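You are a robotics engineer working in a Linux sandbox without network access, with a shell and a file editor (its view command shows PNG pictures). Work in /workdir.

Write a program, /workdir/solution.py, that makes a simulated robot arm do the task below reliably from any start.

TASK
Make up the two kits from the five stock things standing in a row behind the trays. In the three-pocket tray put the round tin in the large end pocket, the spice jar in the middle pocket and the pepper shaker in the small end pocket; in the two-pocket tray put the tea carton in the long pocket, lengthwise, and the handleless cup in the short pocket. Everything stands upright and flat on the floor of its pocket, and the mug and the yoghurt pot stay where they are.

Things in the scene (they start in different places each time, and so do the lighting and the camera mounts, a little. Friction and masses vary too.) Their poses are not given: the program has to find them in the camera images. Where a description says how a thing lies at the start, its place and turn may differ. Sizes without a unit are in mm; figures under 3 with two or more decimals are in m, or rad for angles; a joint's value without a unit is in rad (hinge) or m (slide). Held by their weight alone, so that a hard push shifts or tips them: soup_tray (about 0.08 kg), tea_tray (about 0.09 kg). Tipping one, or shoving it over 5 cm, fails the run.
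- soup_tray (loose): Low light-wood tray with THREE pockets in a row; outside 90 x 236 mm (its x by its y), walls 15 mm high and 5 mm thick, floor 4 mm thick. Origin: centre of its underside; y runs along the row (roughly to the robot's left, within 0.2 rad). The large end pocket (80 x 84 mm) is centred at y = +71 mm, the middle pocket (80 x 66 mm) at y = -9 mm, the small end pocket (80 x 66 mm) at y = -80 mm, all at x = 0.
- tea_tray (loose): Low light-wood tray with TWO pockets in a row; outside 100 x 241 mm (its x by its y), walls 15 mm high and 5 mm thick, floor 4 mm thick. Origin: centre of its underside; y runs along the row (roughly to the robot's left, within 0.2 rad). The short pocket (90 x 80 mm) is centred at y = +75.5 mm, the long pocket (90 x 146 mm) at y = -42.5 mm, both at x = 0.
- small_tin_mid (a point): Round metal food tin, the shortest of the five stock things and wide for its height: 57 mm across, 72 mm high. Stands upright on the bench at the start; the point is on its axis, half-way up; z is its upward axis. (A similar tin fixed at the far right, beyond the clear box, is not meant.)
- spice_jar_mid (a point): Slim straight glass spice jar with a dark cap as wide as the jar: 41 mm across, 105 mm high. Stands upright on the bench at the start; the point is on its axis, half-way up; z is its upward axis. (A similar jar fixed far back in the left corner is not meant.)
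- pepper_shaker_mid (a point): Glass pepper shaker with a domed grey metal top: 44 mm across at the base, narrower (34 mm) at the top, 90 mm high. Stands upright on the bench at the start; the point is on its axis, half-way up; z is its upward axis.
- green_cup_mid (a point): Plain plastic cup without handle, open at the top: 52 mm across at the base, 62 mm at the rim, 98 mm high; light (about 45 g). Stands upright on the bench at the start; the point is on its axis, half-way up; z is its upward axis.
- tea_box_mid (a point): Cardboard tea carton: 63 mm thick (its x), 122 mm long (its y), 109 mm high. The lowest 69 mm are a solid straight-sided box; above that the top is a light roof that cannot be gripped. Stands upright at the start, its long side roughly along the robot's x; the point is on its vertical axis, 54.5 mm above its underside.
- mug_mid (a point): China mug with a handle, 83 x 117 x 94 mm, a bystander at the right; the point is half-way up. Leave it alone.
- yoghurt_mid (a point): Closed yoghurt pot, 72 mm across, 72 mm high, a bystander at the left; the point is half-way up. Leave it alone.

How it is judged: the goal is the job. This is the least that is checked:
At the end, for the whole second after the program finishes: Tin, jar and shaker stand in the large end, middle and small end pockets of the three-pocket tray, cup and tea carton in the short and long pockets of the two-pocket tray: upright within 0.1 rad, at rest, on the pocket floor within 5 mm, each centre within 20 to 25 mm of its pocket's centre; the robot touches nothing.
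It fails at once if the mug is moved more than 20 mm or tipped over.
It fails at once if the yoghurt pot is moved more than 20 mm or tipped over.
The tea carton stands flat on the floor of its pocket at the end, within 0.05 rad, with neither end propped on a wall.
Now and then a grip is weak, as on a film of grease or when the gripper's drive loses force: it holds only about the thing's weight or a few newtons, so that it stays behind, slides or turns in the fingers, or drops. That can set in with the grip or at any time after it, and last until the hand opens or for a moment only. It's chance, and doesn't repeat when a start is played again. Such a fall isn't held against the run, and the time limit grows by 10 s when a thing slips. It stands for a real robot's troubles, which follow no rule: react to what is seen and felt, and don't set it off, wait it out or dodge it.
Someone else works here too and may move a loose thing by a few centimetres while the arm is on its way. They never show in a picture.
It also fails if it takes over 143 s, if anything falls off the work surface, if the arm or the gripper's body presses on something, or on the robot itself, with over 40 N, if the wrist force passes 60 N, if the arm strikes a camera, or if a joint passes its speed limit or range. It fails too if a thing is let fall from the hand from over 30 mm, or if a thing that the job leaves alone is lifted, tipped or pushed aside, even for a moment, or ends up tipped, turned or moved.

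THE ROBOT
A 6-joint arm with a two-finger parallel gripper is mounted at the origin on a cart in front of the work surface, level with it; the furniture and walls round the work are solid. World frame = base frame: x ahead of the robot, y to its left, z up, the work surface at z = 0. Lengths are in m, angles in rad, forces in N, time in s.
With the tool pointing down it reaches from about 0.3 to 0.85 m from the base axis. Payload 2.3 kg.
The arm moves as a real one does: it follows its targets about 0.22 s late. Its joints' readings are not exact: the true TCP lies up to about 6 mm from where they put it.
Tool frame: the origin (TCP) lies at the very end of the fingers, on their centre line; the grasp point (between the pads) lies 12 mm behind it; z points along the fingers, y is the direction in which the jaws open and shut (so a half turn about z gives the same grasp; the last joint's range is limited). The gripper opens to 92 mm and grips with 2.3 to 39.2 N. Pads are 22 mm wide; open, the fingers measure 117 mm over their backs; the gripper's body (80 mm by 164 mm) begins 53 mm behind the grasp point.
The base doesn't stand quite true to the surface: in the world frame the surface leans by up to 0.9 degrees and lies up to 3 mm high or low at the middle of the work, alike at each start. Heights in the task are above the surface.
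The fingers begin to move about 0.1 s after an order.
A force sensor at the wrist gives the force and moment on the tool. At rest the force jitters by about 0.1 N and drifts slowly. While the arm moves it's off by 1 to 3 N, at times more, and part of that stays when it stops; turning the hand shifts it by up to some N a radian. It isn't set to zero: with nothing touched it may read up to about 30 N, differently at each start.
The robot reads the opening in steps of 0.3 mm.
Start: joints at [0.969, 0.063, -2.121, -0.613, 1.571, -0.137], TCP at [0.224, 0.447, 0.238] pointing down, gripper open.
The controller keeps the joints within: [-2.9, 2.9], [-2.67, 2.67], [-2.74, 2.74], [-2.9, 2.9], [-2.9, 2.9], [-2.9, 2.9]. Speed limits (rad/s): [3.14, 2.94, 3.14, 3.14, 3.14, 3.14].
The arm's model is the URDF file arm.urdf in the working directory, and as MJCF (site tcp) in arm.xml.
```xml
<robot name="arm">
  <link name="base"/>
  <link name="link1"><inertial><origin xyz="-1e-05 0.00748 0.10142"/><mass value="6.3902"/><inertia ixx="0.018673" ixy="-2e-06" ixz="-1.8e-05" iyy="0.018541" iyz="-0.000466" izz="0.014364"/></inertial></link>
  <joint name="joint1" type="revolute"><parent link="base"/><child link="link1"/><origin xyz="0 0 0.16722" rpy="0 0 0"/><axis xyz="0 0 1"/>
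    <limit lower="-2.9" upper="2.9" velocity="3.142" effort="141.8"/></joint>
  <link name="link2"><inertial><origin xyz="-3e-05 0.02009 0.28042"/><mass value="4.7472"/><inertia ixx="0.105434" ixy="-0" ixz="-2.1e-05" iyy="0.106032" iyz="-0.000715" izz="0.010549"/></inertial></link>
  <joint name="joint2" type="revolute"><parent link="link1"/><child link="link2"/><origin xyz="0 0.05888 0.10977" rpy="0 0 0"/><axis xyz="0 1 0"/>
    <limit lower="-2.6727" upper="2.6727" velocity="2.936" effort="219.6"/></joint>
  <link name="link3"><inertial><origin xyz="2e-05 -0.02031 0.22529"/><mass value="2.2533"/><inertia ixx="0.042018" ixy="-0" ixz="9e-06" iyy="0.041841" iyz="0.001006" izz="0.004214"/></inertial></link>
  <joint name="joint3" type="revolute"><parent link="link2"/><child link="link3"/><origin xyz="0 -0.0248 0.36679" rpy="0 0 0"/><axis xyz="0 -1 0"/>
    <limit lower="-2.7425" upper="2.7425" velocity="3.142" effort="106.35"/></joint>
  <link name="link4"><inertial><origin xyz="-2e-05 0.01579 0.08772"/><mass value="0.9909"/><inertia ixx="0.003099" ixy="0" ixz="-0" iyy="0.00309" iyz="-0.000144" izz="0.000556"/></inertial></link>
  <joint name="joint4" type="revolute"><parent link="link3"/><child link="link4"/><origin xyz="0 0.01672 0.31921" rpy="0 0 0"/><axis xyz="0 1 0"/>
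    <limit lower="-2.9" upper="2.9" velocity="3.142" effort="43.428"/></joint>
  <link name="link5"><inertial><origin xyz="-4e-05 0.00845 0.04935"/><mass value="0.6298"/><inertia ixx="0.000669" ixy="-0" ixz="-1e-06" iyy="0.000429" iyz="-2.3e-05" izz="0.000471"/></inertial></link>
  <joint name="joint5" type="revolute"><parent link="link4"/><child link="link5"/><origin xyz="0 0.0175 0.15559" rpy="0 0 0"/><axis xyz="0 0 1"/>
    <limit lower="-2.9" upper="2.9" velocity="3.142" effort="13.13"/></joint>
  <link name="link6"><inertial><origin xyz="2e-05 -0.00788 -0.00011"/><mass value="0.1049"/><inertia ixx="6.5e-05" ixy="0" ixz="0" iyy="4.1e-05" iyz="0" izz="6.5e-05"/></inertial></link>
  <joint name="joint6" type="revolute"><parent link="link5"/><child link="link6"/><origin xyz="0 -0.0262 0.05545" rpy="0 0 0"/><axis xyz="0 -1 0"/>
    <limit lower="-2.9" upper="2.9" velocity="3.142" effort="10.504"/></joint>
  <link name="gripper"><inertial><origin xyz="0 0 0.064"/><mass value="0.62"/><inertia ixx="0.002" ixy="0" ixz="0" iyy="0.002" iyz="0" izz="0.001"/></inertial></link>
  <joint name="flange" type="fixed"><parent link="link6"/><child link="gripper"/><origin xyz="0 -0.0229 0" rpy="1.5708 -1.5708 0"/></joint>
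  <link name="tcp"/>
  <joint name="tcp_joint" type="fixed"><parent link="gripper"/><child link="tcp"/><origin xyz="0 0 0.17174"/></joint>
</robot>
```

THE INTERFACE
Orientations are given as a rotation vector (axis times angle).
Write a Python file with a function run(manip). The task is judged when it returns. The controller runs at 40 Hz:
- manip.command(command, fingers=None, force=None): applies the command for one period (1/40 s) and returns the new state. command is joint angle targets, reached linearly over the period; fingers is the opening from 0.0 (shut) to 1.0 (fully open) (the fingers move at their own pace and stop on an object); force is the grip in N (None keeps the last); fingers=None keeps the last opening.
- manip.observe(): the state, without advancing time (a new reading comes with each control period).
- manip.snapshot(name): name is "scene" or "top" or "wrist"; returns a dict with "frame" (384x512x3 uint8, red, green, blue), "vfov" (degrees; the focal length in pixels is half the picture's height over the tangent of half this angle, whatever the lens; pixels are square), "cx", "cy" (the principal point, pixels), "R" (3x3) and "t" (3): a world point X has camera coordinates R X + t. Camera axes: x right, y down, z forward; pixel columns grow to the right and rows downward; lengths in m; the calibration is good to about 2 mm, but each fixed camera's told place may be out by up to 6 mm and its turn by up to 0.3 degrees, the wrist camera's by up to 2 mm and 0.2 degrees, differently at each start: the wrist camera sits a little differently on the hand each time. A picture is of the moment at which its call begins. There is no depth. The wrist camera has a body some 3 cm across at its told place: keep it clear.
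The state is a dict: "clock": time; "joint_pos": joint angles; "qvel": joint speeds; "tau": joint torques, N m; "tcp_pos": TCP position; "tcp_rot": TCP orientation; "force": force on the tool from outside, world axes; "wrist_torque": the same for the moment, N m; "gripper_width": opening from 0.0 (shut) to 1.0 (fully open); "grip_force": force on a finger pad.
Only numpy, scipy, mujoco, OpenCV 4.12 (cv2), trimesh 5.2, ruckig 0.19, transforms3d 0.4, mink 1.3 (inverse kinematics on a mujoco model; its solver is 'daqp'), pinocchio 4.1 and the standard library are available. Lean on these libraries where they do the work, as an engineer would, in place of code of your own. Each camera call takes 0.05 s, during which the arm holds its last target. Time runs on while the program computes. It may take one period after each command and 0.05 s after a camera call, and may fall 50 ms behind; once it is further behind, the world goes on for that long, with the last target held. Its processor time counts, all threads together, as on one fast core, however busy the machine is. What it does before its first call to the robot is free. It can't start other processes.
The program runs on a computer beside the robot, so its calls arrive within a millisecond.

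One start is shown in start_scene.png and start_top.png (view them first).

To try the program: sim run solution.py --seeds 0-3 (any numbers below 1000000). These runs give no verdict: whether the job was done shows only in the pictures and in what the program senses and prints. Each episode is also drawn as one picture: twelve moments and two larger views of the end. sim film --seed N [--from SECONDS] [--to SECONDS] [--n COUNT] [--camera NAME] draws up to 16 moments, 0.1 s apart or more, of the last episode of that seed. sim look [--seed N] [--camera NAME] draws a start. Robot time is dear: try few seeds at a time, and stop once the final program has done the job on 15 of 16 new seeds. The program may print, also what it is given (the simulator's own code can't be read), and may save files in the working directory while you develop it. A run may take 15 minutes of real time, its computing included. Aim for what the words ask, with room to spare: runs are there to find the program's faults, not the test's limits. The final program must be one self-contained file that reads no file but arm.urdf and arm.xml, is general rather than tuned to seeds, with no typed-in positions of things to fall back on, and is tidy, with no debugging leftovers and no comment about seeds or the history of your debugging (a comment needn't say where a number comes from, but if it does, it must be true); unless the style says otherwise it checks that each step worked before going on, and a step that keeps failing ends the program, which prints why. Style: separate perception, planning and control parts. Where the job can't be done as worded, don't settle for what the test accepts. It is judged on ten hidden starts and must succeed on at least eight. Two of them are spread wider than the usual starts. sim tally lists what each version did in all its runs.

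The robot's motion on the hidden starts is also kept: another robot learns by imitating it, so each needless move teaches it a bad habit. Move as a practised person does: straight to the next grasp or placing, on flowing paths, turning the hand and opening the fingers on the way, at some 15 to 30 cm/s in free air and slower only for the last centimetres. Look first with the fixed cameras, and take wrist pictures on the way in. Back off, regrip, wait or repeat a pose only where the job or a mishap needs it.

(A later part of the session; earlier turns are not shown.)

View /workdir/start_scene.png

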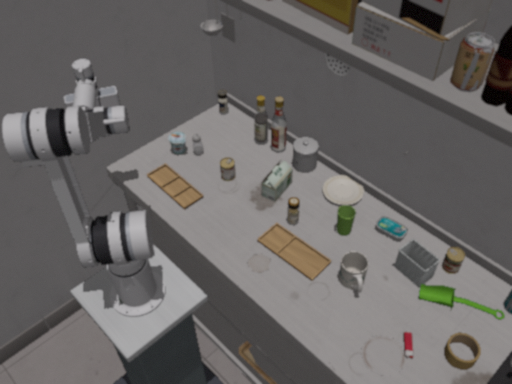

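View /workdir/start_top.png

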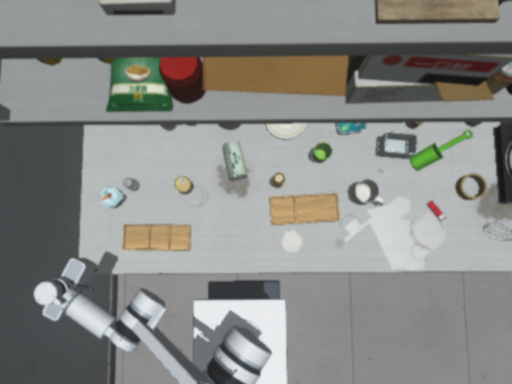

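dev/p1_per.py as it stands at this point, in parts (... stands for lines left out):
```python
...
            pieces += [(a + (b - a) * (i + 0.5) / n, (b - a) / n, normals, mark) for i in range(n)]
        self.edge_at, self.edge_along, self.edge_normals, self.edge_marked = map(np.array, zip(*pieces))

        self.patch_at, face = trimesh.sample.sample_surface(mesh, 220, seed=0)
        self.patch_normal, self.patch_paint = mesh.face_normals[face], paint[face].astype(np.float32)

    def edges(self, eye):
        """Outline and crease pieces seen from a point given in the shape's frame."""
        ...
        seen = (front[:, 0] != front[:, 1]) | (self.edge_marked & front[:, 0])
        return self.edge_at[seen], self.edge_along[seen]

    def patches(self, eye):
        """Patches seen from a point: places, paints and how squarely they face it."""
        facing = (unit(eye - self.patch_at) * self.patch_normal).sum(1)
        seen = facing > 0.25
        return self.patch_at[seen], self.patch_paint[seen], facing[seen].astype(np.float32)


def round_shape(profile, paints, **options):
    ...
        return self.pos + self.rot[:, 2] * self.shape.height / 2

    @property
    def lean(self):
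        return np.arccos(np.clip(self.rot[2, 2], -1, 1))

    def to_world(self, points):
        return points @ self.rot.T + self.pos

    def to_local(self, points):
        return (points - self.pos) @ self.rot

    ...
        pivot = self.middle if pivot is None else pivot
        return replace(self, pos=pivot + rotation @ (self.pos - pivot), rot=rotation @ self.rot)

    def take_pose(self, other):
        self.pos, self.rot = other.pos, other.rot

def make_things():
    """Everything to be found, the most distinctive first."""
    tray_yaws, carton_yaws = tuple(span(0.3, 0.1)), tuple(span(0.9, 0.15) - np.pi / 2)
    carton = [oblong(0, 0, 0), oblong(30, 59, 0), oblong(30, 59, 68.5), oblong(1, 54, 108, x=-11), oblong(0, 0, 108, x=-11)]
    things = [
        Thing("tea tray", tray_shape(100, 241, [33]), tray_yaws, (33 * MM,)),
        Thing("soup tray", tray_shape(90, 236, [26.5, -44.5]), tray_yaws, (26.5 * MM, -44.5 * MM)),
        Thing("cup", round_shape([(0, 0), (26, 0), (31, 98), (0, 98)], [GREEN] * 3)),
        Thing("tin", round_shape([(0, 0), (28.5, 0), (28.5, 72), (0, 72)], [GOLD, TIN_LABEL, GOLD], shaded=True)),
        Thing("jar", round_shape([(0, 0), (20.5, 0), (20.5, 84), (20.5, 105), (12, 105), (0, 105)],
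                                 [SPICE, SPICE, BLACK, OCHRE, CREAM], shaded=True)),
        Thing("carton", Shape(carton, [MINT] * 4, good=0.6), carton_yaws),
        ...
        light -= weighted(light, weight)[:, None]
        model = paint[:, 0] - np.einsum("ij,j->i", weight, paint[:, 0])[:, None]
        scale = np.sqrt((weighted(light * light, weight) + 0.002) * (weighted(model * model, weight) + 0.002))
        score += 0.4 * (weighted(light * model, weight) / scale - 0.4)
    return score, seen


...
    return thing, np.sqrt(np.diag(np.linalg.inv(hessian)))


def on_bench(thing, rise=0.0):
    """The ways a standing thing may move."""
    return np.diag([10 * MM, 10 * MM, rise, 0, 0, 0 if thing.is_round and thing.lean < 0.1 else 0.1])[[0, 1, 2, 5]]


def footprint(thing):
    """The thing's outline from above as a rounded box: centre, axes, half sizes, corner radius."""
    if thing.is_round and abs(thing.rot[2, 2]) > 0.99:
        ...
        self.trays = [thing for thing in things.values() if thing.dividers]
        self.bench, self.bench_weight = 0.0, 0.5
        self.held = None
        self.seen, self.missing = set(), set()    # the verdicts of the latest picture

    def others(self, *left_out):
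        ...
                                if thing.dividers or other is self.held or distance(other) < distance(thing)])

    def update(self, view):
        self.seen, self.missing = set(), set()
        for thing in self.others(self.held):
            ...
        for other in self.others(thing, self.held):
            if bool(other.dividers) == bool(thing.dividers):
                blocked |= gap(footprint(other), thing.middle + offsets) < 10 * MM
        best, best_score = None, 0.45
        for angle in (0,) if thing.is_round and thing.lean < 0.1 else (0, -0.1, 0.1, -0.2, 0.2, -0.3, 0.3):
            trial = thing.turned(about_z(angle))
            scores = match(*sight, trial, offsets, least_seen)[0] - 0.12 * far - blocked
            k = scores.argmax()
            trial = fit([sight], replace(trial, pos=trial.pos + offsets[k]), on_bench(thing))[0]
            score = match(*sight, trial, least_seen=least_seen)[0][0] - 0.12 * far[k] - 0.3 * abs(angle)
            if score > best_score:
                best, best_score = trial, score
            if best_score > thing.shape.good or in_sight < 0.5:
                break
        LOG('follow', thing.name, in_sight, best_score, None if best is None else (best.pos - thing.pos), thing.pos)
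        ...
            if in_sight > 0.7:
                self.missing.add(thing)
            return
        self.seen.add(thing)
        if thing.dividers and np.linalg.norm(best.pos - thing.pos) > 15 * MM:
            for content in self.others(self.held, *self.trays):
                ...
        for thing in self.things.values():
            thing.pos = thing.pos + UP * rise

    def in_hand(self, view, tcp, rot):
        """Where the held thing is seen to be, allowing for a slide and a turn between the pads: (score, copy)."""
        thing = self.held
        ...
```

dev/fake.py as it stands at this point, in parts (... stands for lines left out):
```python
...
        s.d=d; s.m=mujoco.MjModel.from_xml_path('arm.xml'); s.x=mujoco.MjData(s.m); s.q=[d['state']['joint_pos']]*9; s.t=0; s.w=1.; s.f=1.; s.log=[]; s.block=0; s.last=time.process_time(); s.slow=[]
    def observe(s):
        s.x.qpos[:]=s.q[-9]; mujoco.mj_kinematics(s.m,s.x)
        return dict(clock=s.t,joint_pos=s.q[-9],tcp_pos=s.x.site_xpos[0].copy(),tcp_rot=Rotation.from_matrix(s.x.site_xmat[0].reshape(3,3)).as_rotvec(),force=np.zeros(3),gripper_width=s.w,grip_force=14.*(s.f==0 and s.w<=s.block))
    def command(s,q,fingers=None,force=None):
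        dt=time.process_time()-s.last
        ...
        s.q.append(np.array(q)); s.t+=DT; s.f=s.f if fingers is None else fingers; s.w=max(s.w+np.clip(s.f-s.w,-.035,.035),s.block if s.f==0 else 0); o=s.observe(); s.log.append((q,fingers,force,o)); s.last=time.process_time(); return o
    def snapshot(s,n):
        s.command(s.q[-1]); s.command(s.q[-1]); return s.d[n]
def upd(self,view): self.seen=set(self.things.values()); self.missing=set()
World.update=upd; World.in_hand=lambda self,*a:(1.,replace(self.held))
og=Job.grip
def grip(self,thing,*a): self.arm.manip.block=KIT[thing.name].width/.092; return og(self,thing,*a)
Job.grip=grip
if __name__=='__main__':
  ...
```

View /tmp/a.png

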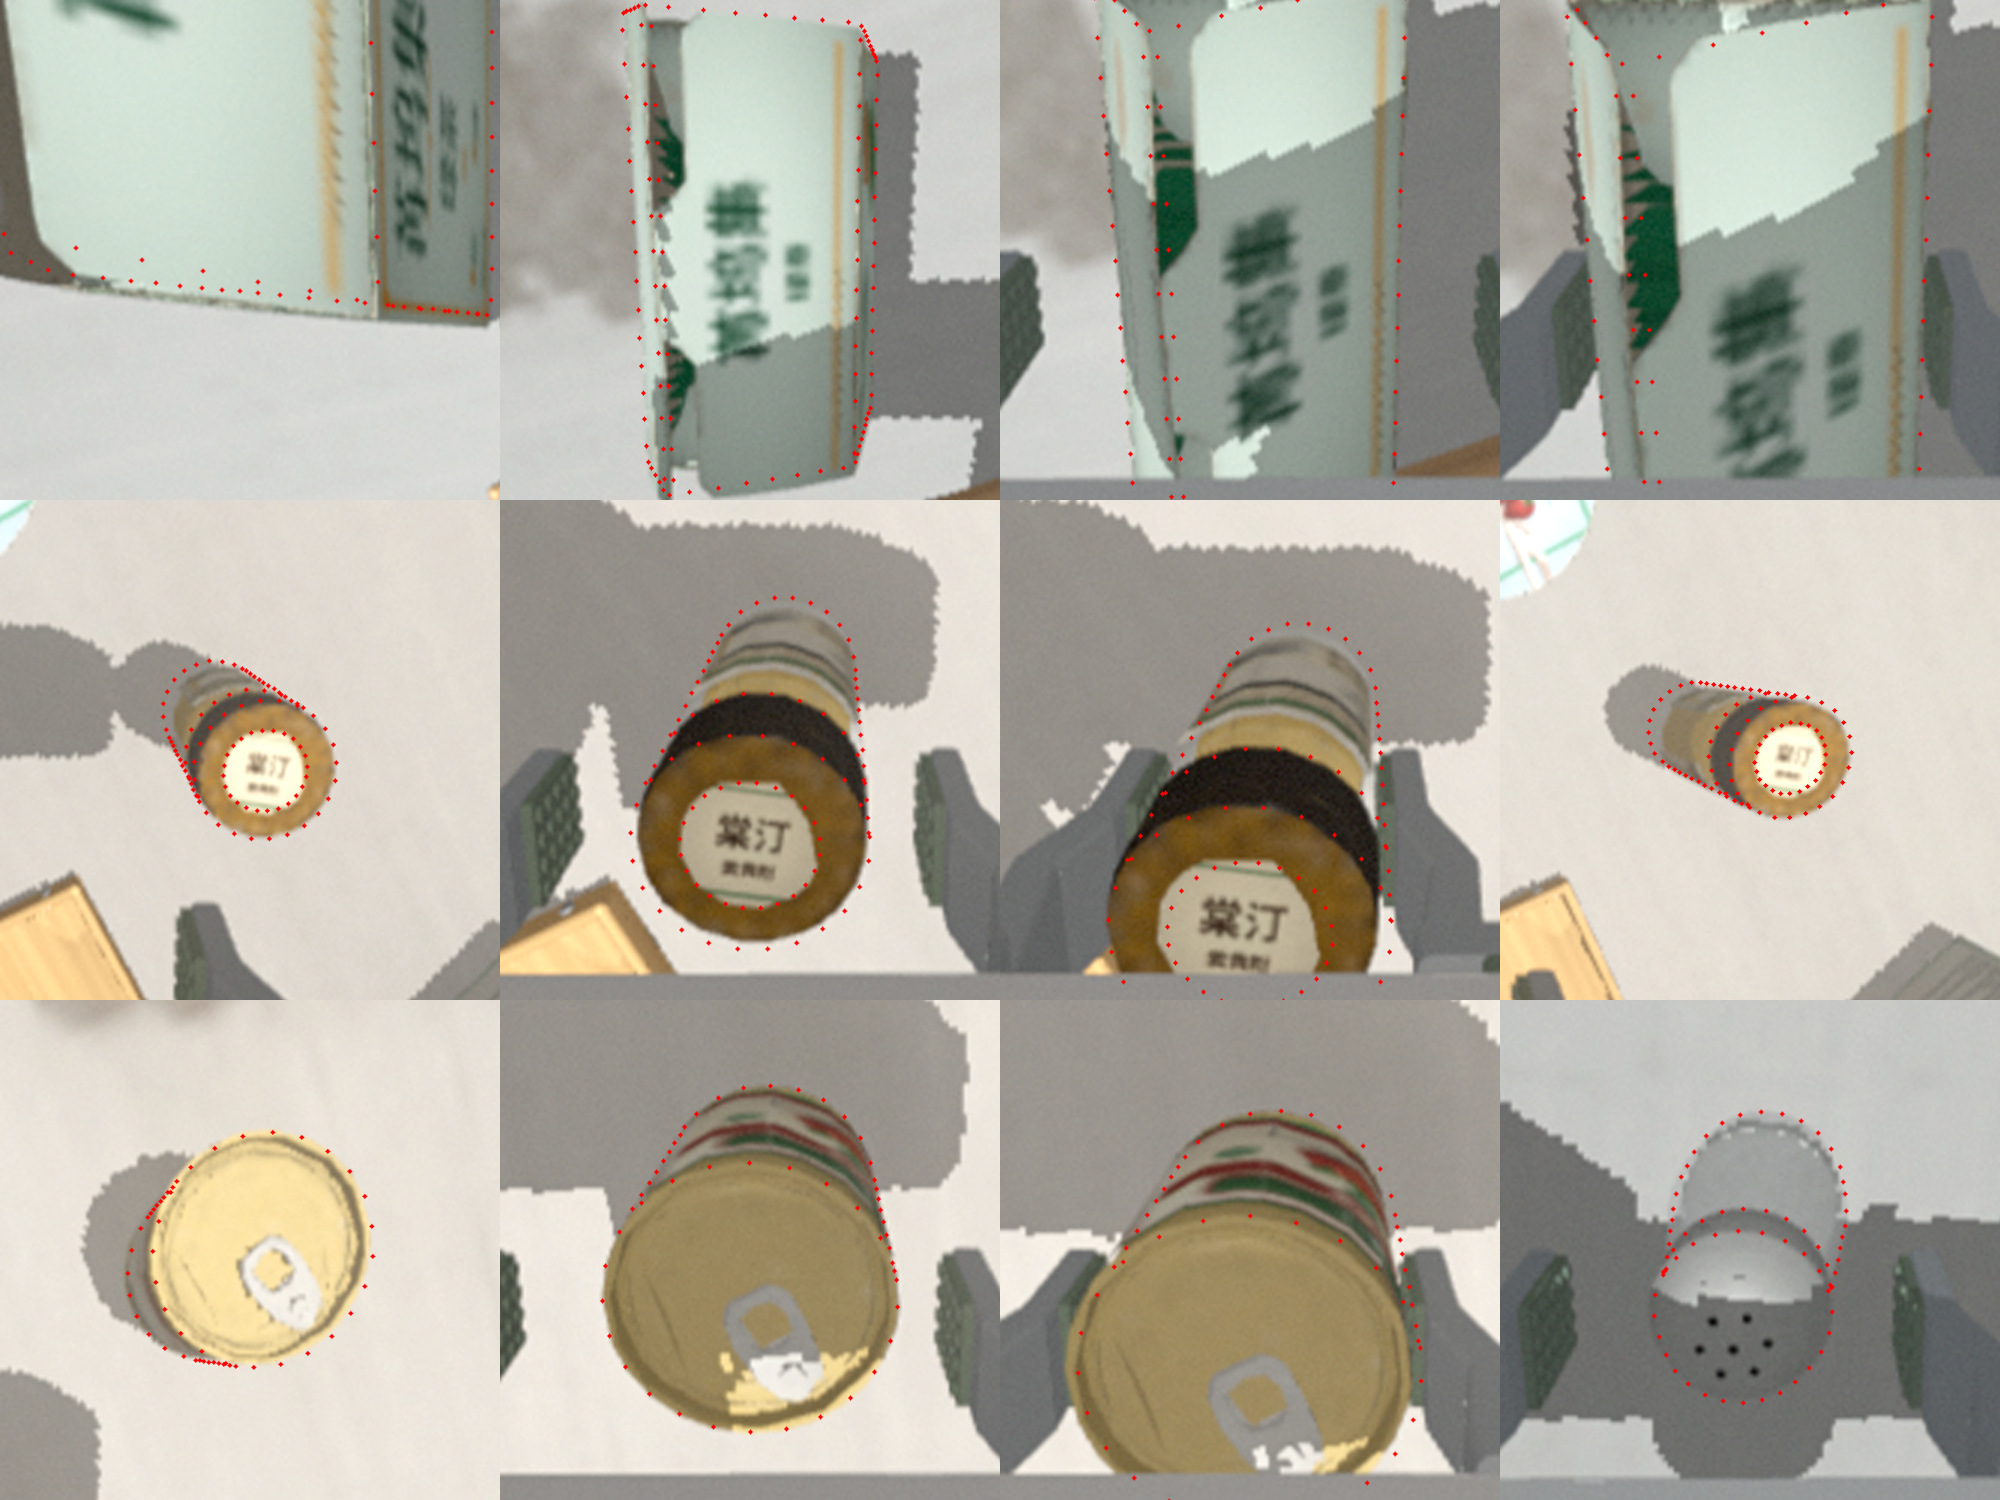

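```bash
cd /workdir/dev; python - <<'E'
s=open('p1_per.py').read()
def rep(a,b,n=1):
    global s
    assert s.count(a)>=1,a
    s=s.replace(a,b)
rep("[(0, 0), (20.5, 0), (20.5, 84), (20.5, 105), (12, 105), (0, 105)]","[(0, 0), (19.5, 0), (20, 84), (20, 105), (12, 105), (0, 105)]")
rep("oblong(1, 54, 108, x=-11), oblong(0, 0, 108, x=-11)","oblong(3, 54, 107, x=-10), oblong(0, 0, 107, x=-10)")
rep("oblong(30, 59, 0), oblong(30, 59, 68.5)","oblong(30, 59.5, 0), oblong(30, 59.5, 69)")
rep("""        self.patch_at, face = trimesh.sample.sample_surface(mesh, 220, seed=0)
        self.patch_normal, self.patch_paint = mesh.face_normals[face], paint[face].astype(np.float32)
""","""        self.patch_at, face = trimesh.sample.sample_surface(mesh, 6000, seed=0)
        self.patch_normal, self.patch_paint = mesh.face_normals[face], paint[face].astype(np.float32)
""")
rep("""    def patches(self, eye):
        \"\"\"Patches seen from a point: places, paints and how squarely they face it.\"\"\"
        facing = (unit(eye - self.patch_at) * self.patch_normal).sum(1)
        seen = facing > 0.25
        return self.patch_at[seen], self.patch_paint[seen], facing[seen].astype(np.float32)
""","""    def patches(self, eye, count=220):
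        \"\"\"Those of the first patches that are seen from a point: places, paints and how squarely they face it.\"\"\"
        at, paint = self.patch_at[:count], self.patch_paint[:count]
        facing = (unit(eye - at) * self.patch_normal[:count]).sum(1)
        seen = facing > 0.15
        return at[seen], paint[seen], facing[seen].astype(np.float32)
""")
rep("""        score += 0.4 * (weighted(light * model, weight) / scale - 0.4)
""","""        score += 0.4 * (np.maximum(weighted(light * model, weight) / scale, 0) - 0.4)
""")
rep("""    def lean(self):
        return np.arccos(np.clip(self.rot[2, 2], -1, 1))
""","""    def lean(self):
        return np.arccos(np.clip(self.rot[2, 2], -1, 1))

    @property
    def upright(self):
        return self.lean < 0.08
""")
rep("""    def take_pose(self, other):""","""    def righted(self):
        \"\"\"A copy stood up straight.\"\"\"
        return self.turned(Rotation.align_vectors(UP, self.rot[:, 2])[0].as_matrix())

    def take_pose(self, other):""")
rep('''def on_bench(thing, rise=0.0):
    """The ways a standing thing may move."""
    return np.diag([10 * MM, 10 * MM, rise, 0, 0, 0 if thing.is_round and thing.lean < 0.1 else 0.1])[[0, 1, 2, 5]]
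''','''def on_bench(thing, rise=0.0):
    """The ways a thing at rest may differ from where it is thought to be."""
    if thing.upright:
        return np.diag([10 * MM, 10 * MM, rise, 0, 0, 0 if thing.is_round else 0.1])
    return np.diag([10 * MM, 10 * MM, 2 * MM, 0.04, 0.04, 0.1])
''')
rep("(0,) if thing.is_round and thing.lean < 0.1 else","(0,) if thing.is_round and thing.upright else")
rep("best, best_score = None, 0.45","best, best_score = None, 0.35")
rep("""            if score > best_score:
                best, best_score = trial, score
""","""            if score > max(best_score, 0.45 * far[k]):
                best, best_score = trial, score
""")
i=s.index("    def in_hand(self, view, tcp, rot):")
s=s[:i]+'''    def find(self, views, thing, around, radius):
        """Search for a thing that may have fallen: standing, leaning or lying. True if it was found."""
        others = self.others(thing, *self.trays)
        sights = [(view, view.mask(others)) for view in views]
        spots = grid(span(radius, 0.005), span(radius, 0.005))
        spots = spots[np.linalg.norm(spots, axis=1) <= radius] + [*around[:2], 0]
        for view, mask in sights:
            spots = spots[view.sample(view.busy, spots + UP * 0.03)[0] > 0.15]
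        raised = np.min([gap(footprint(tray), spots) for tray in self.trays], axis=0) < 0
        headings = np.arange(0, 2 * np.pi, np.pi / 12)
        attitudes = [(0, h) for h in (headings[:1] if thing.is_round else headings)] + [(np.pi / 2, h) for h in headings]
        candidates = []
        for lean, heading in attitudes:
            rot = Rotation.from_euler("ZX", [heading, lean]).as_matrix()
            level = self.bench - ((thing.shape.hull - UP * thing.shape.height / 2) @ rot[2]).min()
            places = spots + UP * (level + raised * (TRAY_WALL if lean else TRAY_FLOOR))[:, None]
            candidates.append(search(sights, thing, places, [rot], others, tile=0.12))
        candidates = [trial for _, trial in sorted(candidates, key=lambda candidate: -candidate[0])[:4]]
        standing = next((trial for trial in candidates if trial.upright), None)
        if standing:
            candidates += [standing.turned(Rotation.from_rotvec(0.22 * about_z(h)[0]).as_matrix()) for h in headings[::3]]
        best, best_score = None, 0.45
        for trial in candidates:
            near = trial.middle + grid(span(0.012, 0.002), span(0.012, 0.002))
            trial = search(sights, trial, near, [trial.rot])[1]
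            trial = fit(sights, trial, on_bench(trial), reach=(4, 3, 2, 2))[0]
            score = np.mean([match(*sight, trial)[0] for sight in sights]) + 0.08 * trial.upright
            LOG('cand', thing.name, score, trial.lean, trial.middle)
            if score > best_score:
                best, best_score = trial, score
        if best:
            thing.take_pose(best)
        return best is not None


class HeldLook:
    """How a thing looked when it was gripped, to tell later whether it has slid or turned between the pads."""

    def __init__(self, view, thing):
        at, _, facing = thing.shape.patches(thing.to_local(view.eye), count=None)
        rim = thing.shape.edges(thing.to_local(view.eye))[0]
        at, facing = np.vstack([at, rim]), np.r_[facing, np.ones(len(rim))]
        direction = view.sample(view.direction, thing.to_world(at))[0]
        merit = np.linalg.norm(direction, axis=1) * view.sample(view.open, thing.to_world(at))[0] * facing ** 0.3
        keep = np.argsort(-merit)[:300]
        self.at, self.direction = at[keep], direction[keep]

    def likeness(self, view, thing, offsets):
        pixels = view.pixels(thing.to_world(self.at), offsets)
        weight = cv2.remap(view.open, *pixels, cv2.INTER_NEAREST).astype(np.float32)
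        same = np.einsum("ijk,jk->ij", cv2.remap(view.direction, *pixels, cv2.INTER_LINEAR), self.direction)
        own = (self.direction ** 2).sum(1)
        return weighted(same, weight) / np.maximum(np.einsum("ij,j->i", weight, own), 0.6 * own.sum())

    def locate(self, view, thing, tcp, rot):
        """The likeliest pose of the held thing and how alike it looks there: (likeness, copy)."""
        pads, jaws = tcp - PAD * rot[:, 2], rot[:, 1]
        down = unit(jaws * jaws[2] - UP)
        still = self.likeness(view, thing, np.zeros((1, 3)))[0]
        if still > 0.8:
            return still, replace(thing)
        slides, drifts = np.arange(-0.015, 0.055, 0.001), span(0.003, 0.001)
        offsets = (slides[:, None, None] * down + drifts[:, None] * np.cross(down, jaws)).reshape(-1, 3)
        cost = 1.5 * np.abs(offsets @ down) + 20 * np.abs(offsets @ np.cross(down, jaws))
        best, best_score = replace(thing), still + 0.05
        for angle in sorted([*span(0.2, 0.04), *(side * a for side in (-1, 1) for a in np.arange(0.26, 0.9, 0.06))], key=abs):
            trial = thing.turned(Rotation.from_rotvec(angle * jaws).as_matrix(), pads)
            scores = self.likeness(view, trial, offsets) - cost - 0.15 * abs(angle) - 0.03 * (angle != 0)
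            if scores.max() > best_score:
                best, best_score = replace(trial, pos=trial.pos + offsets[scores.argmax()]), scores.max()
            if best_score > 0.6 and abs(angle) > 0.1:
                break
        return self.likeness(view, best, np.zeros((1, 3)))[0], best


'''
open('p1_per.py','w').write(s)

s=open('p2_plan.py').read()
rep('''def placed(points, poses):
    """Tool-frame points in the world, for each hand pose."""
    return points @ hand_rotation(poses).transpose(0, 2, 1) + poses[:, None, :3]
''','''def placed(points, poses):
    """Tool-frame points in the world, for each hand pose, and with them the underside of the forearm."""
    rot = hand_rotation(poses)
    wrist = poses[:, :3] - 0.221 * rot[:, :, 2]
    across = unit(np.cross(UP, wrist))
    axes = np.stack([unit(np.cross(across, rot[:, :, 2])), across, np.tile(UP, (len(poses), 1))], axis=1)
    return np.concatenate([points @ rot.transpose(0, 2, 1) + poses[:, None, :3], FOREARM @ axes + wrist[:, None]], axis=1)
''')
rep("MUG_REACH =","FOREARM = grid([0.07, 0.12, 0.17, 0.21, 0.25], [-0.06, -0.02, 0.02, 0.06], [-0.055])\nMUG_REACH =")
rep("128 * MM, 32 * MM","128 * MM, 44 * MM")
rep('"carton": Item("tea tray", -42.5 * MM, 61 * MM','"carton": Item("tea tray", -42.5 * MM, 63 * MM')
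rep("60 * MM, (68","59 * MM, (68")
rep('''def obstacles(world, target):
    """Prisms to keep clear of, as (outline, top, room wanted)."""''','''def obstacles(world, target=None, carried=None):
    """Prisms to keep clear of, as (outline, top, room wanted). The hand may come closer to its target."""''')
rep("for thing in world.others(world.held):","for thing in world.others(carried):")
rep("""            walls = [([side * (half_x - 2.5 * MM), 0], [2.5 * MM, half_y])
                     for half_x, half_y in [thing.shape.hull[:, :2].max(0)] for side in (-1, 1)]
            half_x, half_y = thing.shape.hull[:, :2].max(0)
""","""            half_x, half_y = thing.shape.hull[:, :2].max(0)
            walls = [([side * (half_x - 2.5 * MM), 0], [2.5 * MM, half_y]) for side in (-1, 1)]
""")
rep("""        prisms.append((outline, top, 7 * MM if thing is target else 16 * MM))
""","""        if thing is not target or thing.upright:
            prisms.append((outline, top, 7 * MM if thing is target else 16 * MM))
""")
rep("""    prisms = [((np.array([x0 + x1, y0 + y1]) * MM / 2, np.eye(2), (np.array([x1 - x0, y1 - y0]) / 2 - r) * MM, r * MM),
               world.bench + top * MM, 14 * MM) for x0, x1, y0, y1, r, top in FIXTURES]
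""","""    prisms = [((np.array([x0 + x1, y0 + y1]) * MM / 2, np.eye(2), (np.array([x1 - x0, y1 - y0]) / 2 - r) * MM, r * MM),
               world.bench + top * MM, 14 * MM if top else 6 * MM) for x0, x1, y0, y1, r, top in FIXTURES]
""")
rep("FIXTURES = [\n","FIXTURES = [\n    (-200, 900, -900, 900, 0, 0),       # bench and cart\n")
rep("def crowding(points, prisms, bench):","def crowding(points, prisms):")
rep("    cost = np.maximum(1 - (points[..., 2].min(1) - bench) / (6 * MM), 0) ** 2\n","    cost = np.zeros(len(points))\n")
a=s.index("    def can_hold("); b=s.index("@dataclass\nclass Hold")
s=s[:a]+'''    def reaches(self, pose):
        """Whether the arm can take the pose with its elbow up and its wrist well inside its range."""
        heading = heading_of(pose)
        q, reached = self.solve(pose, np.array([heading, 0.4, -2.1, -0.9, np.pi / 2, heading - pose[3]]), rounds=14)
        return reached and abs(q[5]) < WRIST_RANGE + 0.15 and 0.5 < q[4] < np.pi - 0.5


'''+s[b:]
rep("np.abs(turns) < 2.45","np.abs(turns) < WRIST_RANGE")
rep("MUG_REACH =","WRIST_RANGE = 2.45\nMUG_REACH =")
a=s.index("@dataclass\nclass Grasp"); b=s.index("def choose_order")
s=s[:a]+'''@dataclass
class Grasp:
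    """A way to grip a thing, kept relative to it so that it follows when the thing is seen better."""
    point: np.ndarray         # the pads' middle, in the thing's frame
    yaw: float
    tilt: float
    opening: float
    cost: float

    def pose(self, thing):
        yaw = self.yaw
        if (along := grip_heading(thing)) is not None:
            yaw += (along - yaw + np.pi / 2) % np.pi - np.pi / 2
        down = -np.array([np.cos(yaw) * np.sin(self.tilt), np.sin(yaw) * np.sin(self.tilt), np.cos(self.tilt)])
        return np.array([*(thing.to_world(self.point) + PAD * down), yaw, self.tilt])


def grip_heading(thing):
    """The heading along which the pads must lie; None if any will do."""
    if not thing.is_round:
        return heading_of(np.cross(UP, thing.rot[:, 0]))
    return None if thing.upright else heading_of(thing.rot[:, 2])


def grasps_of(thing):
    item, along = KIT[thing.name], grip_heading(thing)
    yaws = within_wrist(ALL_YAWS if along is None else [along, along + np.pi], thing.pos)
    rooms = [(SIDE_ROOM, 0), (RELEASE_ROOM, 0.5)]
    if thing.lean > 0.7:
        # Gripped aslant, a lying thing can be stood up by leaning the hand the other way.
        tilts = [(tilt, 0) for tilt in span(0.9, 0.15)]
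        points = [(UP * (thing.shape.height * share) + rise * thing.rot[2], 100 * rise + 4 * abs(share - 0.55))
                  for share in (0.45, 0.55, 0.7) for rise in (2 * MM, 6 * MM)]
    else:
        tilts = [(tilt, 6 * abs(tilt)) for tilt in ((0, -0.25, 0.25) if thing.is_round else (0,))]
        points = [(np.array([0, shift, height]), 0.4 * rank + 40 * abs(shift)) for rank, height in enumerate(item.grips)
                  for shift in ((0,) if thing.is_round else span(0.024, 0.012))]
    return [Grasp(point, yaw, tilt, item.width + 2 * room, a + b + c)
            for yaw in yaws for point, a in points for tilt, b in tilts for room, c in rooms]


@dataclass
class Setting:
    """A way to stand the held thing down: in its pocket, or for the time being on a spot of the bench."""
    spot: np.ndarray | None
    yaw: float
    cost: float = 0.0

    def place(self, world, thing):
        return pocket_of(world, thing) if self.spot is None else np.array([*self.spot[:2], world.bench])

    def pose(self, world, thing, hold):
        pose = np.array([0, 0, 0, self.yaw, -np.arctan2(hold.rot[0, 2], -hold.rot[2, 2])])
        if self.spot is None and not thing.is_round:
            row = heading_of(world.things[KIT[thing.name].tray].rot[:, 1])
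            pose[3] += (row - heading_of(hand_rotation(pose) @ hold.rot[:, 1]) + np.pi / 2) % np.pi - np.pi / 2
        pose[:3] = self.place(world, thing) - hand_rotation(pose) @ hold.pos
        return pose


def free_spots(world, thing, count):
    """The spots of the bench nearest to a thing where it can stand with room all round."""
    spots = grid(np.arange(0.34, 0.68, 0.02), np.arange(-0.44, 0.46, 0.02)) + [*(thing.middle[:2] % 0.02), 0]
    room = np.min([gap(footprint(other), spots) for other in world.others(thing)], axis=0)
    spots = spots[(room > np.abs(thing.shape.hull[:, :2]).max() + 22 * MM) & (np.hypot(*spots.T[:2]) > 0.39)]
    return spots[np.argsort(np.linalg.norm(spots - thing.middle, axis=1))[:count]]


def choose_setting(world, kinematics, thing, hold, yaw_now, spot=None):
    """The best reachable way to stand the thing in its pocket or on a given spot, or None."""
    place, tray = Setting(spot, 0).place(world, thing), world.things[KIT[thing.name].tray]
    yaws = ALL_YAWS if thing.is_round or spot is not None else heading_of(tray.rot[:, 1]) + np.array([0, np.pi])
    settings = [Setting(spot, yaw) for yaw in within_wrist(yaws, place)]
    poses = np.array([setting.pose(world, thing, hold) for setting in settings])
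    hand = placed(hand_points(KIT[thing.name].width + 2 * RELEASE_ROOM), poses)
    costs = crowding(hand, obstacles(world, carried=thing)) + 0.5 * np.abs(poses[:, 3] - yaw_now)
    if spot is None:
        # The camera should look along the tray rather than off its end.
        costs += 12 * np.maximum(np.c_[np.cos(poses[:, 3]), np.sin(poses[:, 3])] @ (place - tray.pos)[:2], 0)
    return next((replace(settings[k], cost=costs[k]) for k in np.argsort(costs)
                 if costs[k] < TOO_CROWDED and kinematics.reaches(poses[k])), None)


def choose_destination(world, kinematics, thing, hold, yaw_now):
    """The pocket if the hand can stand the thing there as it holds it, else a spot for a fresh grip, or None."""
    if setting := choose_setting(world, kinematics, thing, hold, yaw_now):
        return setting
    for spot in free_spots(world, thing, 200)[::20]:
        if setting := choose_setting(world, kinematics, thing, hold, yaw_now, spot):
            return replace(setting, cost=setting.cost + TOO_CROWDED)
    return None


def choose_grasp(world, kinematics, thing, yaw_now):
    """The grasp that leaves most room, at the thing and where it goes, for the least turning of the hand."""
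    grasps, prisms = grasps_of(thing), obstacles(world, target=thing)
    poses = np.array([grasp.pose(thing) for grasp in grasps])
    costs = np.array([grasp.cost for grasp in grasps]) + 0.4 * np.abs(poses[:, 3] - yaw_now)
    for opening in {grasp.opening for grasp in grasps}:
        these = np.array([grasp.opening == opening for grasp in grasps])
        costs[these] += crowding(placed(hand_points(opening), poses[these]), prisms)
    if not thing.upright:
        # The hand's lean is best shared between taking the thing up and standing it down.
        axis = (hand_rotation(poses).transpose(0, 2, 1) @ thing.rot[:, 2])
        costs += 2 * np.arctan2(axis[:, 0], -axis[:, 2]) ** 2 + 2 * poses[:, 4] ** 2
    best_cost, best, tried = np.inf, None, set()
    for k in np.argsort(costs):
        if costs[k] > best_cost or len(tried) >= (3 if best else 14):
            break
        if (attitude := tuple(poses[k, 3:])) not in tried and kinematics.reaches(poses[k]):
            tried.add(attitude)
            hold = Hold.of(thing, poses[k, :3], hand_rotation(poses[k]))
            setting = choose_destination(world, kinematics, thing, hold, poses[k, 3])
            if setting and costs[k] + setting.cost < best_cost and not (thing.upright and setting.spot is not None):
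                best_cost, best = costs[k] + setting.cost, grasps[k]
    if best is None:
        raise Failure(f"there is no way to take the {thing.name} to its pocket")
    LOG('grasp', thing.name, best, best_cost)
    return best


def is_in_pocket(world, thing):
    """Whether a thing stands upright within the walls of its own pocket."""
    tray = world.things[KIT[thing.name].tray]
    off = (thing.pos - pocket_of(world, thing)) @ tray.rot
    askew = 0 if thing.is_round else abs(thing.rot[:, 0] @ tray.rot[:, 1])
    return thing.upright and np.abs(off[:2]).max() < 15 * MM and np.hypot(*off[:2]) < 18 * MM and askew < 0.2


'''+s[b:]
rep("MUG_REACH =","ALL_YAWS = np.arange(-np.pi, np.pi, np.pi / 15)\nTOO_CROWDED = 6.0\nMUG_REACH =")
rep("for outline, top, room in nearby(prisms, points + UP * need.min()):","for outline, top, room in nearby(prisms, points + UP * need[::2, None, None]):")
open('p2_plan.py','w').write(s)

s=open('p3_ctl.py').read()
a=s.index("class Job:")
s=s[:a]+'''class Job:
    """The sequence of the work, with a check after each step and a remedy for each mishap."""

    def __init__(self, manip, kinematics, things):
        self.kinematics, self.arm, self.world = kinematics, Arm(manip, kinematics), World(things)
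        self.hold = self.held_look = self.grip_width = None
        self.last_look = -np.inf
        self.just_set = None

    def look(self):
        view = self.arm.look()
        self.last_look = self.arm.clock
        return view

    def look_due(self, *deadlines, every=0.5):
        """Look at each deadline, given in periods from now, and at intervals shortly before the first."""
        since = self.arm.clock - self.last_look
        if any(-3 <= periods <= 0 for periods in deadlines):
            return since > 0.15
        return since >= every and 8 < deadlines[0] < 55

    def play(self, move, wants_look=lambda: False):
        """Drive along a move. Yields a wrist view in periods in which one is wanted, else None."""
        while move.left:
            move.advance()
            if wants_look():
                # The target stands still during a picture: leading by a period evens that out.
                self.arm.step(move.pose_at(move.index + 1))
                view = self.look()
                move.advance(2)
                yield view
            else:
                self.arm.step(move.pose)
                yield None

    def stop(self, move):
        for pose in move.stopping():
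            self.arm.step(pose)

    def rise_to(self, z):
        arm = self.arm
        for height in stroke((arm.pose[2], 0, 0), max(arm.pose[2], z), UP_DOWN)[:, 0]:
            arm.step(np.array([*arm.pose[:2], height, *arm.pose[3:]]))
        arm.settle()

    def recoil(self):
        """Take back the travel that the arm has not caught up with, so that it stops pressing."""
        arm = self.arm
        back = np.array([*(arm.tcp + 3 * MM * unit(arm.push)), *arm.pose[3:]])
        for pose in np.linspace(arm.pose, back, 4)[1:]:
            arm.step(pose)

    def approach(self, thing):
        """Bring the open fingers round a thing, correcting the path by what the wrist camera sees."""
        arm, world = self.arm, self.world
        grasp = choose_grasp(world, self.kinematics, thing, arm.pose[3])
        planned_at, confirmed = thing.middle, thing in world.seen

        def gate():
            return move.periods_until_below(thing.hull()[:, 2].max() + 30 * MM)

        def wants_look():
            if self.just_set:
                return arm.tcp[2] > self.just_set.hull()[:, 2].max() - 10 * MM or gate() <= 0
            return self.look_due(gate(), move.left - 6)

        for _ in range(4):
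            move = Move(arm.pose, grasp.pose(thing), hand_points(arm.opening, grasp.opening),
                        obstacles(world, target=thing), world.bench + CRUISE_EMPTY)
            for view in self.play(move, wants_look):
                if arm.tcp[2] > world.bench + 0.115 or gate() < 10:
                    arm.opening = grasp.opening
                if np.linalg.norm(arm.push) > BUMP_FORCE and move.index > 12:
                    self.recoil()
                    raise Mishap("the hand met something", thing)
                if view is None:
                    continue
                world.update(view)
                if (last := self.just_set) and last is not thing and (last in world.missing or not is_in_pocket(world, last)):
                    self.stop(move)
                    raise Mishap(f"the {last.name} does not stand in its pocket", last)
                self.just_set = None
                confirmed = thing in world.seen or (confirmed and (thing not in world.missing or gate() < -4))
                if gate() <= 0 and not confirmed:
                    self.stop(move)
                    raise Mishap(f"the {thing.name} is not where it was", thing)
                if gate() > -4 and np.linalg.norm(thing.middle - planned_at) > 15 * MM:
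                    grasp, planned_at = choose_grasp(world, self.kinematics, thing, move.goal[3]), thing.middle
                if gate() <= -4 and extent(grasp.pose(thing) - move.goal) < 5 * MM:
                    continue
                if not move.retarget(grasp.pose(thing), obstacles(world, target=thing), hand_points(arm.opening, grasp.opening)):
                    self.stop(move)
                    break
            else:
                return
        raise Mishap(f"the {thing.name} keeps moving", thing)

    def grip(self, thing):
        arm, item = self.arm, KIT[thing.name]
        arm.wait_until(lambda: np.linalg.norm(arm.tcp - arm.pose[:3]) < 6 * MM, 0.5)
        arm.opening, arm.force = 0.0, GRIP_FORCE
        arm.wait_until(lambda: arm.state["grip_force"] > 0.6 * GRIP_FORCE or arm.width < item.width - 10 * MM, 0.6)
        LOG('grip', thing.name, arm.width, arm.state["grip_force"], arm.tcp - arm.pose[:3])
        if abs(arm.width - item.width) > 7 * MM:
            raise Mishap(f"the fingers did not close on the {thing.name}", thing)
        view, jaws = self.look(), arm.rot[:, 1]
        # Closing has centred the thing between the pads and squared it to them.
        if (along := grip_heading(thing)) is not None:
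            thing.take_pose(thing.turned(about_z((arm.pose[3] - along + np.pi / 2) % np.pi - np.pi / 2)))
        thing.pos = thing.pos - jaws * ((thing.middle - arm.tcp) @ jaws)
        self.world.held, self.grip_width = thing, arm.width
        self.hold, self.held_look = Hold.of(thing, arm.tcp, arm.rot), HeldLook(view, thing)

    def check_hold(self, view):
        """Bring the held thing's pose up to date. Returns how far it has slipped since the last check."""
        arm, thing = self.arm, self.world.held
        self.hold.apply(thing, arm.tcp, arm.rot)
        likeness, seen = self.held_look.locate(view, thing, arm.tcp, arm.rot)
        slip = np.linalg.norm(seen.hull() - thing.hull(), axis=1).max()
        now = Hold.of(seen, arm.tcp, arm.rot)
        LOG('hold', thing.name, likeness, (seen.middle - thing.middle) @ arm.rot, np.arctan2(now.rot[0, 2], -now.rot[2, 2]), arm.width, arm.state["grip_force"], arm.tcp)
        if likeness < 0.3 or slip < 2.5 * MM:
            return 0.0
        thing.take_pose(seen)
        self.hold = now
        return slip

    def let_go(self):
        arm, world, thing = self.arm, self.world, self.world.held
        self.hold.apply(thing, arm.tcp, arm.rot)
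        world.held = self.hold = None
        world.rest(thing)
        arm.opening = KIT[thing.name].width + 2 * RELEASE_ROOM
        if not arm.wait_until(lambda: arm.width > KIT[thing.name].width + 4 * MM, 1.5):
            raise Failure("the fingers do not open")

    def carry(self, thing):
        """Take the held thing to just above where it is to stand. Returns that setting."""
        arm, world = self.arm, self.world
        setting = choose_destination(world, self.kinematics, thing, self.hold, arm.pose[3])
        if setting is None:
            raise Failure(f"there is nowhere to stand the {thing.name}")
        resting_at, lifted = thing.hull()[:, 2].min(), thing.hull()[:, 2].min() > world.bench + 20 * MM

        def goal():
            return setting.pose(world, thing, self.hold) + [0, 0, TOUCH_ABOVE, 0, 0]

        def load():
            return np.vstack([hand_points(self.grip_width), self.hold.points(thing)])

        def wants_look():
            if not lifted:
                return arm.tcp[2] > move.start[2] + 6 * MM
            gate = move.periods_until_below(move.goal[2] + 28 * MM)
            return self.look_due(gate, every=0.45) or (gate > 8 and arm.clock - self.last_look > 0.45)

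        for _ in range(4):
            move = Move(arm.pose, goal(), load(), obstacles(world, carried=thing), goal()[2] + CRUISE_LOADED,
                        laden=True, lead=0.0 if lifted else 0.4)
            for view in self.play(move, wants_look):
                if arm.width < self.grip_width - 12 * MM:
                    self.hold.apply(thing, arm.tcp, arm.rot)
                    world.held = self.hold = None
                    self.stop(move)
                    raise Mishap(f"the {thing.name} slipped out of the hand", thing)
                if lifted and np.linalg.norm(arm.push) > BUMP_FORCE and arm.tcp[2] > move.start[2] + 8 * MM or (
                        arm.push[2] > BUMP_FORCE and move.left < 30):
                    self.recoil()
                    if move.left < 30 and extent(move.pose - move.goal) < 3 * MM:
                        return setting
                    raise Mishap(f"the {thing.name} met something", thing)
                if view is None:
                    continue
                lifted = True
                if self.check_hold(view):
                    arm.force = FIRM_FORCE
                    if thing.hull()[:, 2].min() < resting_at + 3 * MM and move.periods_until_below(move.goal[2] + 28 * MM) > 0:
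                        arm.opening = KIT[thing.name].width + 2 * RELEASE_ROOM
                        world.held = self.hold = None
                        world.rest(thing)
                        self.stop(move)
                        raise Mishap(f"the {thing.name} stayed behind", thing)
                world.update(view)
                if not move.retarget(goal(), obstacles(world, carried=thing), load()):
                    self.stop(move)
                    break
            else:
                return setting
        raise Mishap(f"the place for the {thing.name} keeps moving", thing)

    def set_down(self, thing, setting):
        """Lower the thing until the floor is felt, see that it stands there, and let go."""
        arm, world = self.arm, self.world
        expected = setting.pose(world, thing, self.hold)[2]
        arm.force = GRIP_FORCE
        while arm.pose[2] > expected - 7 * MM:
            if arm.push[2] > (TOUCH_FORCE if arm.tcp[2] < expected + 3 * MM else 2.5 * TOUCH_FORCE):
                break
            arm.step(arm.pose - [0, 0, TOUCH_SPEED * DT, 0, 0])
        LOG('touch', thing.name, arm.tcp[2] - expected, arm.push)
        arm.step(np.array([*arm.pose[:2], arm.tcp[2], *arm.pose[3:]]))
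        if arm.width < self.grip_width - 12 * MM:
            self.hold.apply(thing, arm.tcp, arm.rot)
            world.held = self.hold = None
            raise Mishap(f"the {thing.name} slipped out of the hand", thing)
        view = self.look()
        self.check_hold(view)
        world.update(view)
        above = thing.pos[2] - setting.place(world, thing)[2]
        if above > 6 * MM or thing.lean > 0.15 or (setting.spot is None and not is_in_pocket(world, thing.righted())):
            raise Mishap(f"the {thing.name} does not rest where it should", thing)
        self.let_go()
        thing.take_pose(thing.righted())
        world.rest(thing)
        self.just_set = thing

    def recover(self, thing):
        """Get clear after a mishap and see how the thing concerned is placed now."""
        arm, world = self.arm, self.world
        self.just_set = None
        if world.held:
            self.rise_to(arm.pose[2] + 25 * MM)
            view = self.look()
            self.check_hold(view)
            world.update(view)
            return
        if arm.width > 25 * MM:
            arm.opening = max(arm.opening, KIT[thing.name].width + 2 * RELEASE_ROOM)
            arm.wait_until(lambda: arm.width > arm.opening - 6 * MM, 0.8)
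            arm.settle()
            if thing.upright:
                world.rest(thing)
                world.update(self.look())
                if world.seen.get(thing, 0) > thing.shape.good:
                    return
        arm.opening = FULL_OPENING if arm.pose[2] > world.bench + 0.1 else arm.opening
        self.rise_to(world.bench + 0.2)
        arm.opening = FULL_OPENING
        for _ in range(3):
            if world.find([self.look()], thing, thing.middle, 0.16):
                before = thing.middle
                world.update(self.look())
                if thing in world.seen and np.linalg.norm(thing.middle - before) < 4 * MM:
                    return
        raise Failure(f"the {thing.name} is nowhere to be seen")

    def work(self):
        arm, world = self.arm, self.world
        survey(*(View(arm.manip.snapshot(name)) for name in ("top", "scene")), world.things)
        order = [world.things[name] for name in choose_order(world, list(KIT), arm.pose)]
        attempts = dict.fromkeys(order, 0)
        while True:
            thing = world.held or next((thing for thing in order if not is_in_pocket(world, thing)), None)
            try:
                if thing is None:
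                    return self.finish()
                attempts[thing] += 1
                if attempts[thing] > 7:
                    raise Failure(f"the {thing.name} could not be put in its pocket")
                LOG('approach', thing.name)
                if not world.held:
                    self.approach(thing)
                    self.grip(thing)
                self.set_down(thing, self.carry(thing))
            except Mishap as mishap:
                print(f"{arm.clock:.1f} s: {mishap.args[0]}.")
                LOG('MISHAP', mishap.args[0])
                self.recover(mishap.args[1])

    def finish(self):
        """Lift the hand clear and make sure of the result."""
        world = self.world
        self.rise_to(world.bench + 0.16)
        world.update(self.look())
        for name, item in KIT.items():
            LOG('final', name, (world.things[name].pos - pocket_of(world, world.things[name])) @ world.things[item.tray].rot)
        for thing in (world.things[name] for name in KIT):
            if thing in world.missing or not is_in_pocket(world, thing):
                raise Mishap(f"the {thing.name} does not stand in its pocket", thing)
        print("Both kits are made up.")


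def run(manip):
    kinematics, things = Kinematics(), make_things()
    try:
        Job(manip, kinematics, things).work()
    except Failure as failure:
        print(f"Stopped: {failure}.")
'''
rep("GRIP_FORCE = 14.0","GRIP_FORCE, FIRM_FORCE = 14.0, 30.0")
rep("""    def look(self):
        \"\"\"A wrist""","""    def settle(self):
        self.wait_until(lambda: np.linalg.norm(self.tcp - self.pose[:3]) < 3 * MM, 0.5)

    def look(self):
        \"\"\"A wrist""")
open('p3_ctl.py','w').write(s)
s=open('p1_per.py').read()
rep("self.seen, self.missing = set(), set()","self.seen, self.missing = {}, set()")
rep("self.seen.add(thing)","self.seen[thing] = best_score")
open('p1_per.py','w').write(s)
s=open('fake.py').read()
rep("self.seen=set(self.things.values())","self.seen=dict.fromkeys(self.things.values(),1)")
rep("World.in_hand=lambda self,*a:(1.,replace(self.held))","HeldLook.locate=lambda self,v,th,*a:(1.,replace(th))")
rep("force=np.zeros(3)","force=np.array([0,0,5.*(s.f==0 and s.x.site_xpos[0][2]<s.zg+.004 and s.t>s.tg+2)])")
rep("s.slow=[]","s.slow=[]; s.zg=s.tg=0")
rep("return og(self,thing,*a)","og(self,thing,*a); self.arm.manip.zg=self.arm.tcp[2]; self.arm.manip.tg=self.arm.clock")
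open('fake.py','w').write(s)
E
sh mk.sh; export OPENBLAS_NUM_THREADS=1; python fake.py 0 4
```

```text
Both kits are made up.
0 T 30.2 qv 2.18 q3 -2.67 q6 2.38 slow [(0.1, 0.518), (8.18, 0.099), (14.13, 0.058)]
    tin(y0.2 t0.00 h52 o83 c0.6) cup(y-0.2 t0.00 h68 o85 c0.0) carton(y-0.3 t0.00 h65 o89 c1.0) shaker(y1.7 t0.00 h54 o64 c0.0) jar(y1.7 t0.00 h66 o67 c0.0)
Both kits are made up.
1 T 30.5 qv 1.56 q3 -2.67 q6 2.43 slow [(0.1, 0.552), (2.4, 0.125), (25.85, 0.151)]
    jar(y1.0 t0.00 h66 o67 c0.0) tin(y1.3 t0.00 h52 o83 c1.0) cup(y1.3 t0.00 h68 o85 c0.7) carton(y0.5 t0.00 h65 o89 c0.7) shaker(y1.7 t0.00 h54 o64 c0.4)
Both kits are made up.
2 T 31.1 qv 1.44 q3 -2.60 q6 2.57 slow [(0.1, 0.582), (2.92, 0.103), (9.4, 0.143), (21.35, 0.113)]
    carton(y-0.0 t0.00 h65 o89 c1.2) tin(y1.7 t0.00 h52 o83 c0.8) cup(y2.3 t0.00 h68 o85 c1.0) jar(y1.7 t0.00 h66 o67 c0.2) shaker(y1.5 t0.00 h54 o64 c0.4)
Both kits are made up.
3 T 34.3 qv 1.64 q3 -2.64 q6 2.29 slow [(0.1, 0.47), (3.12, 0.194), (10.0, 0.105), (23.05, 0.096)]
    shaker(y1.0 t0.00 h54 o64 c0.0) carton(y-0.2 t0.00 h65 o89 c2.3) jar(y1.5 t0.00 h66 o67 c0.0) cup(y1.5 t0.00 h68 o85 c0.9) tin(y1.5 t0.00 h52 o83 c0.9)
```

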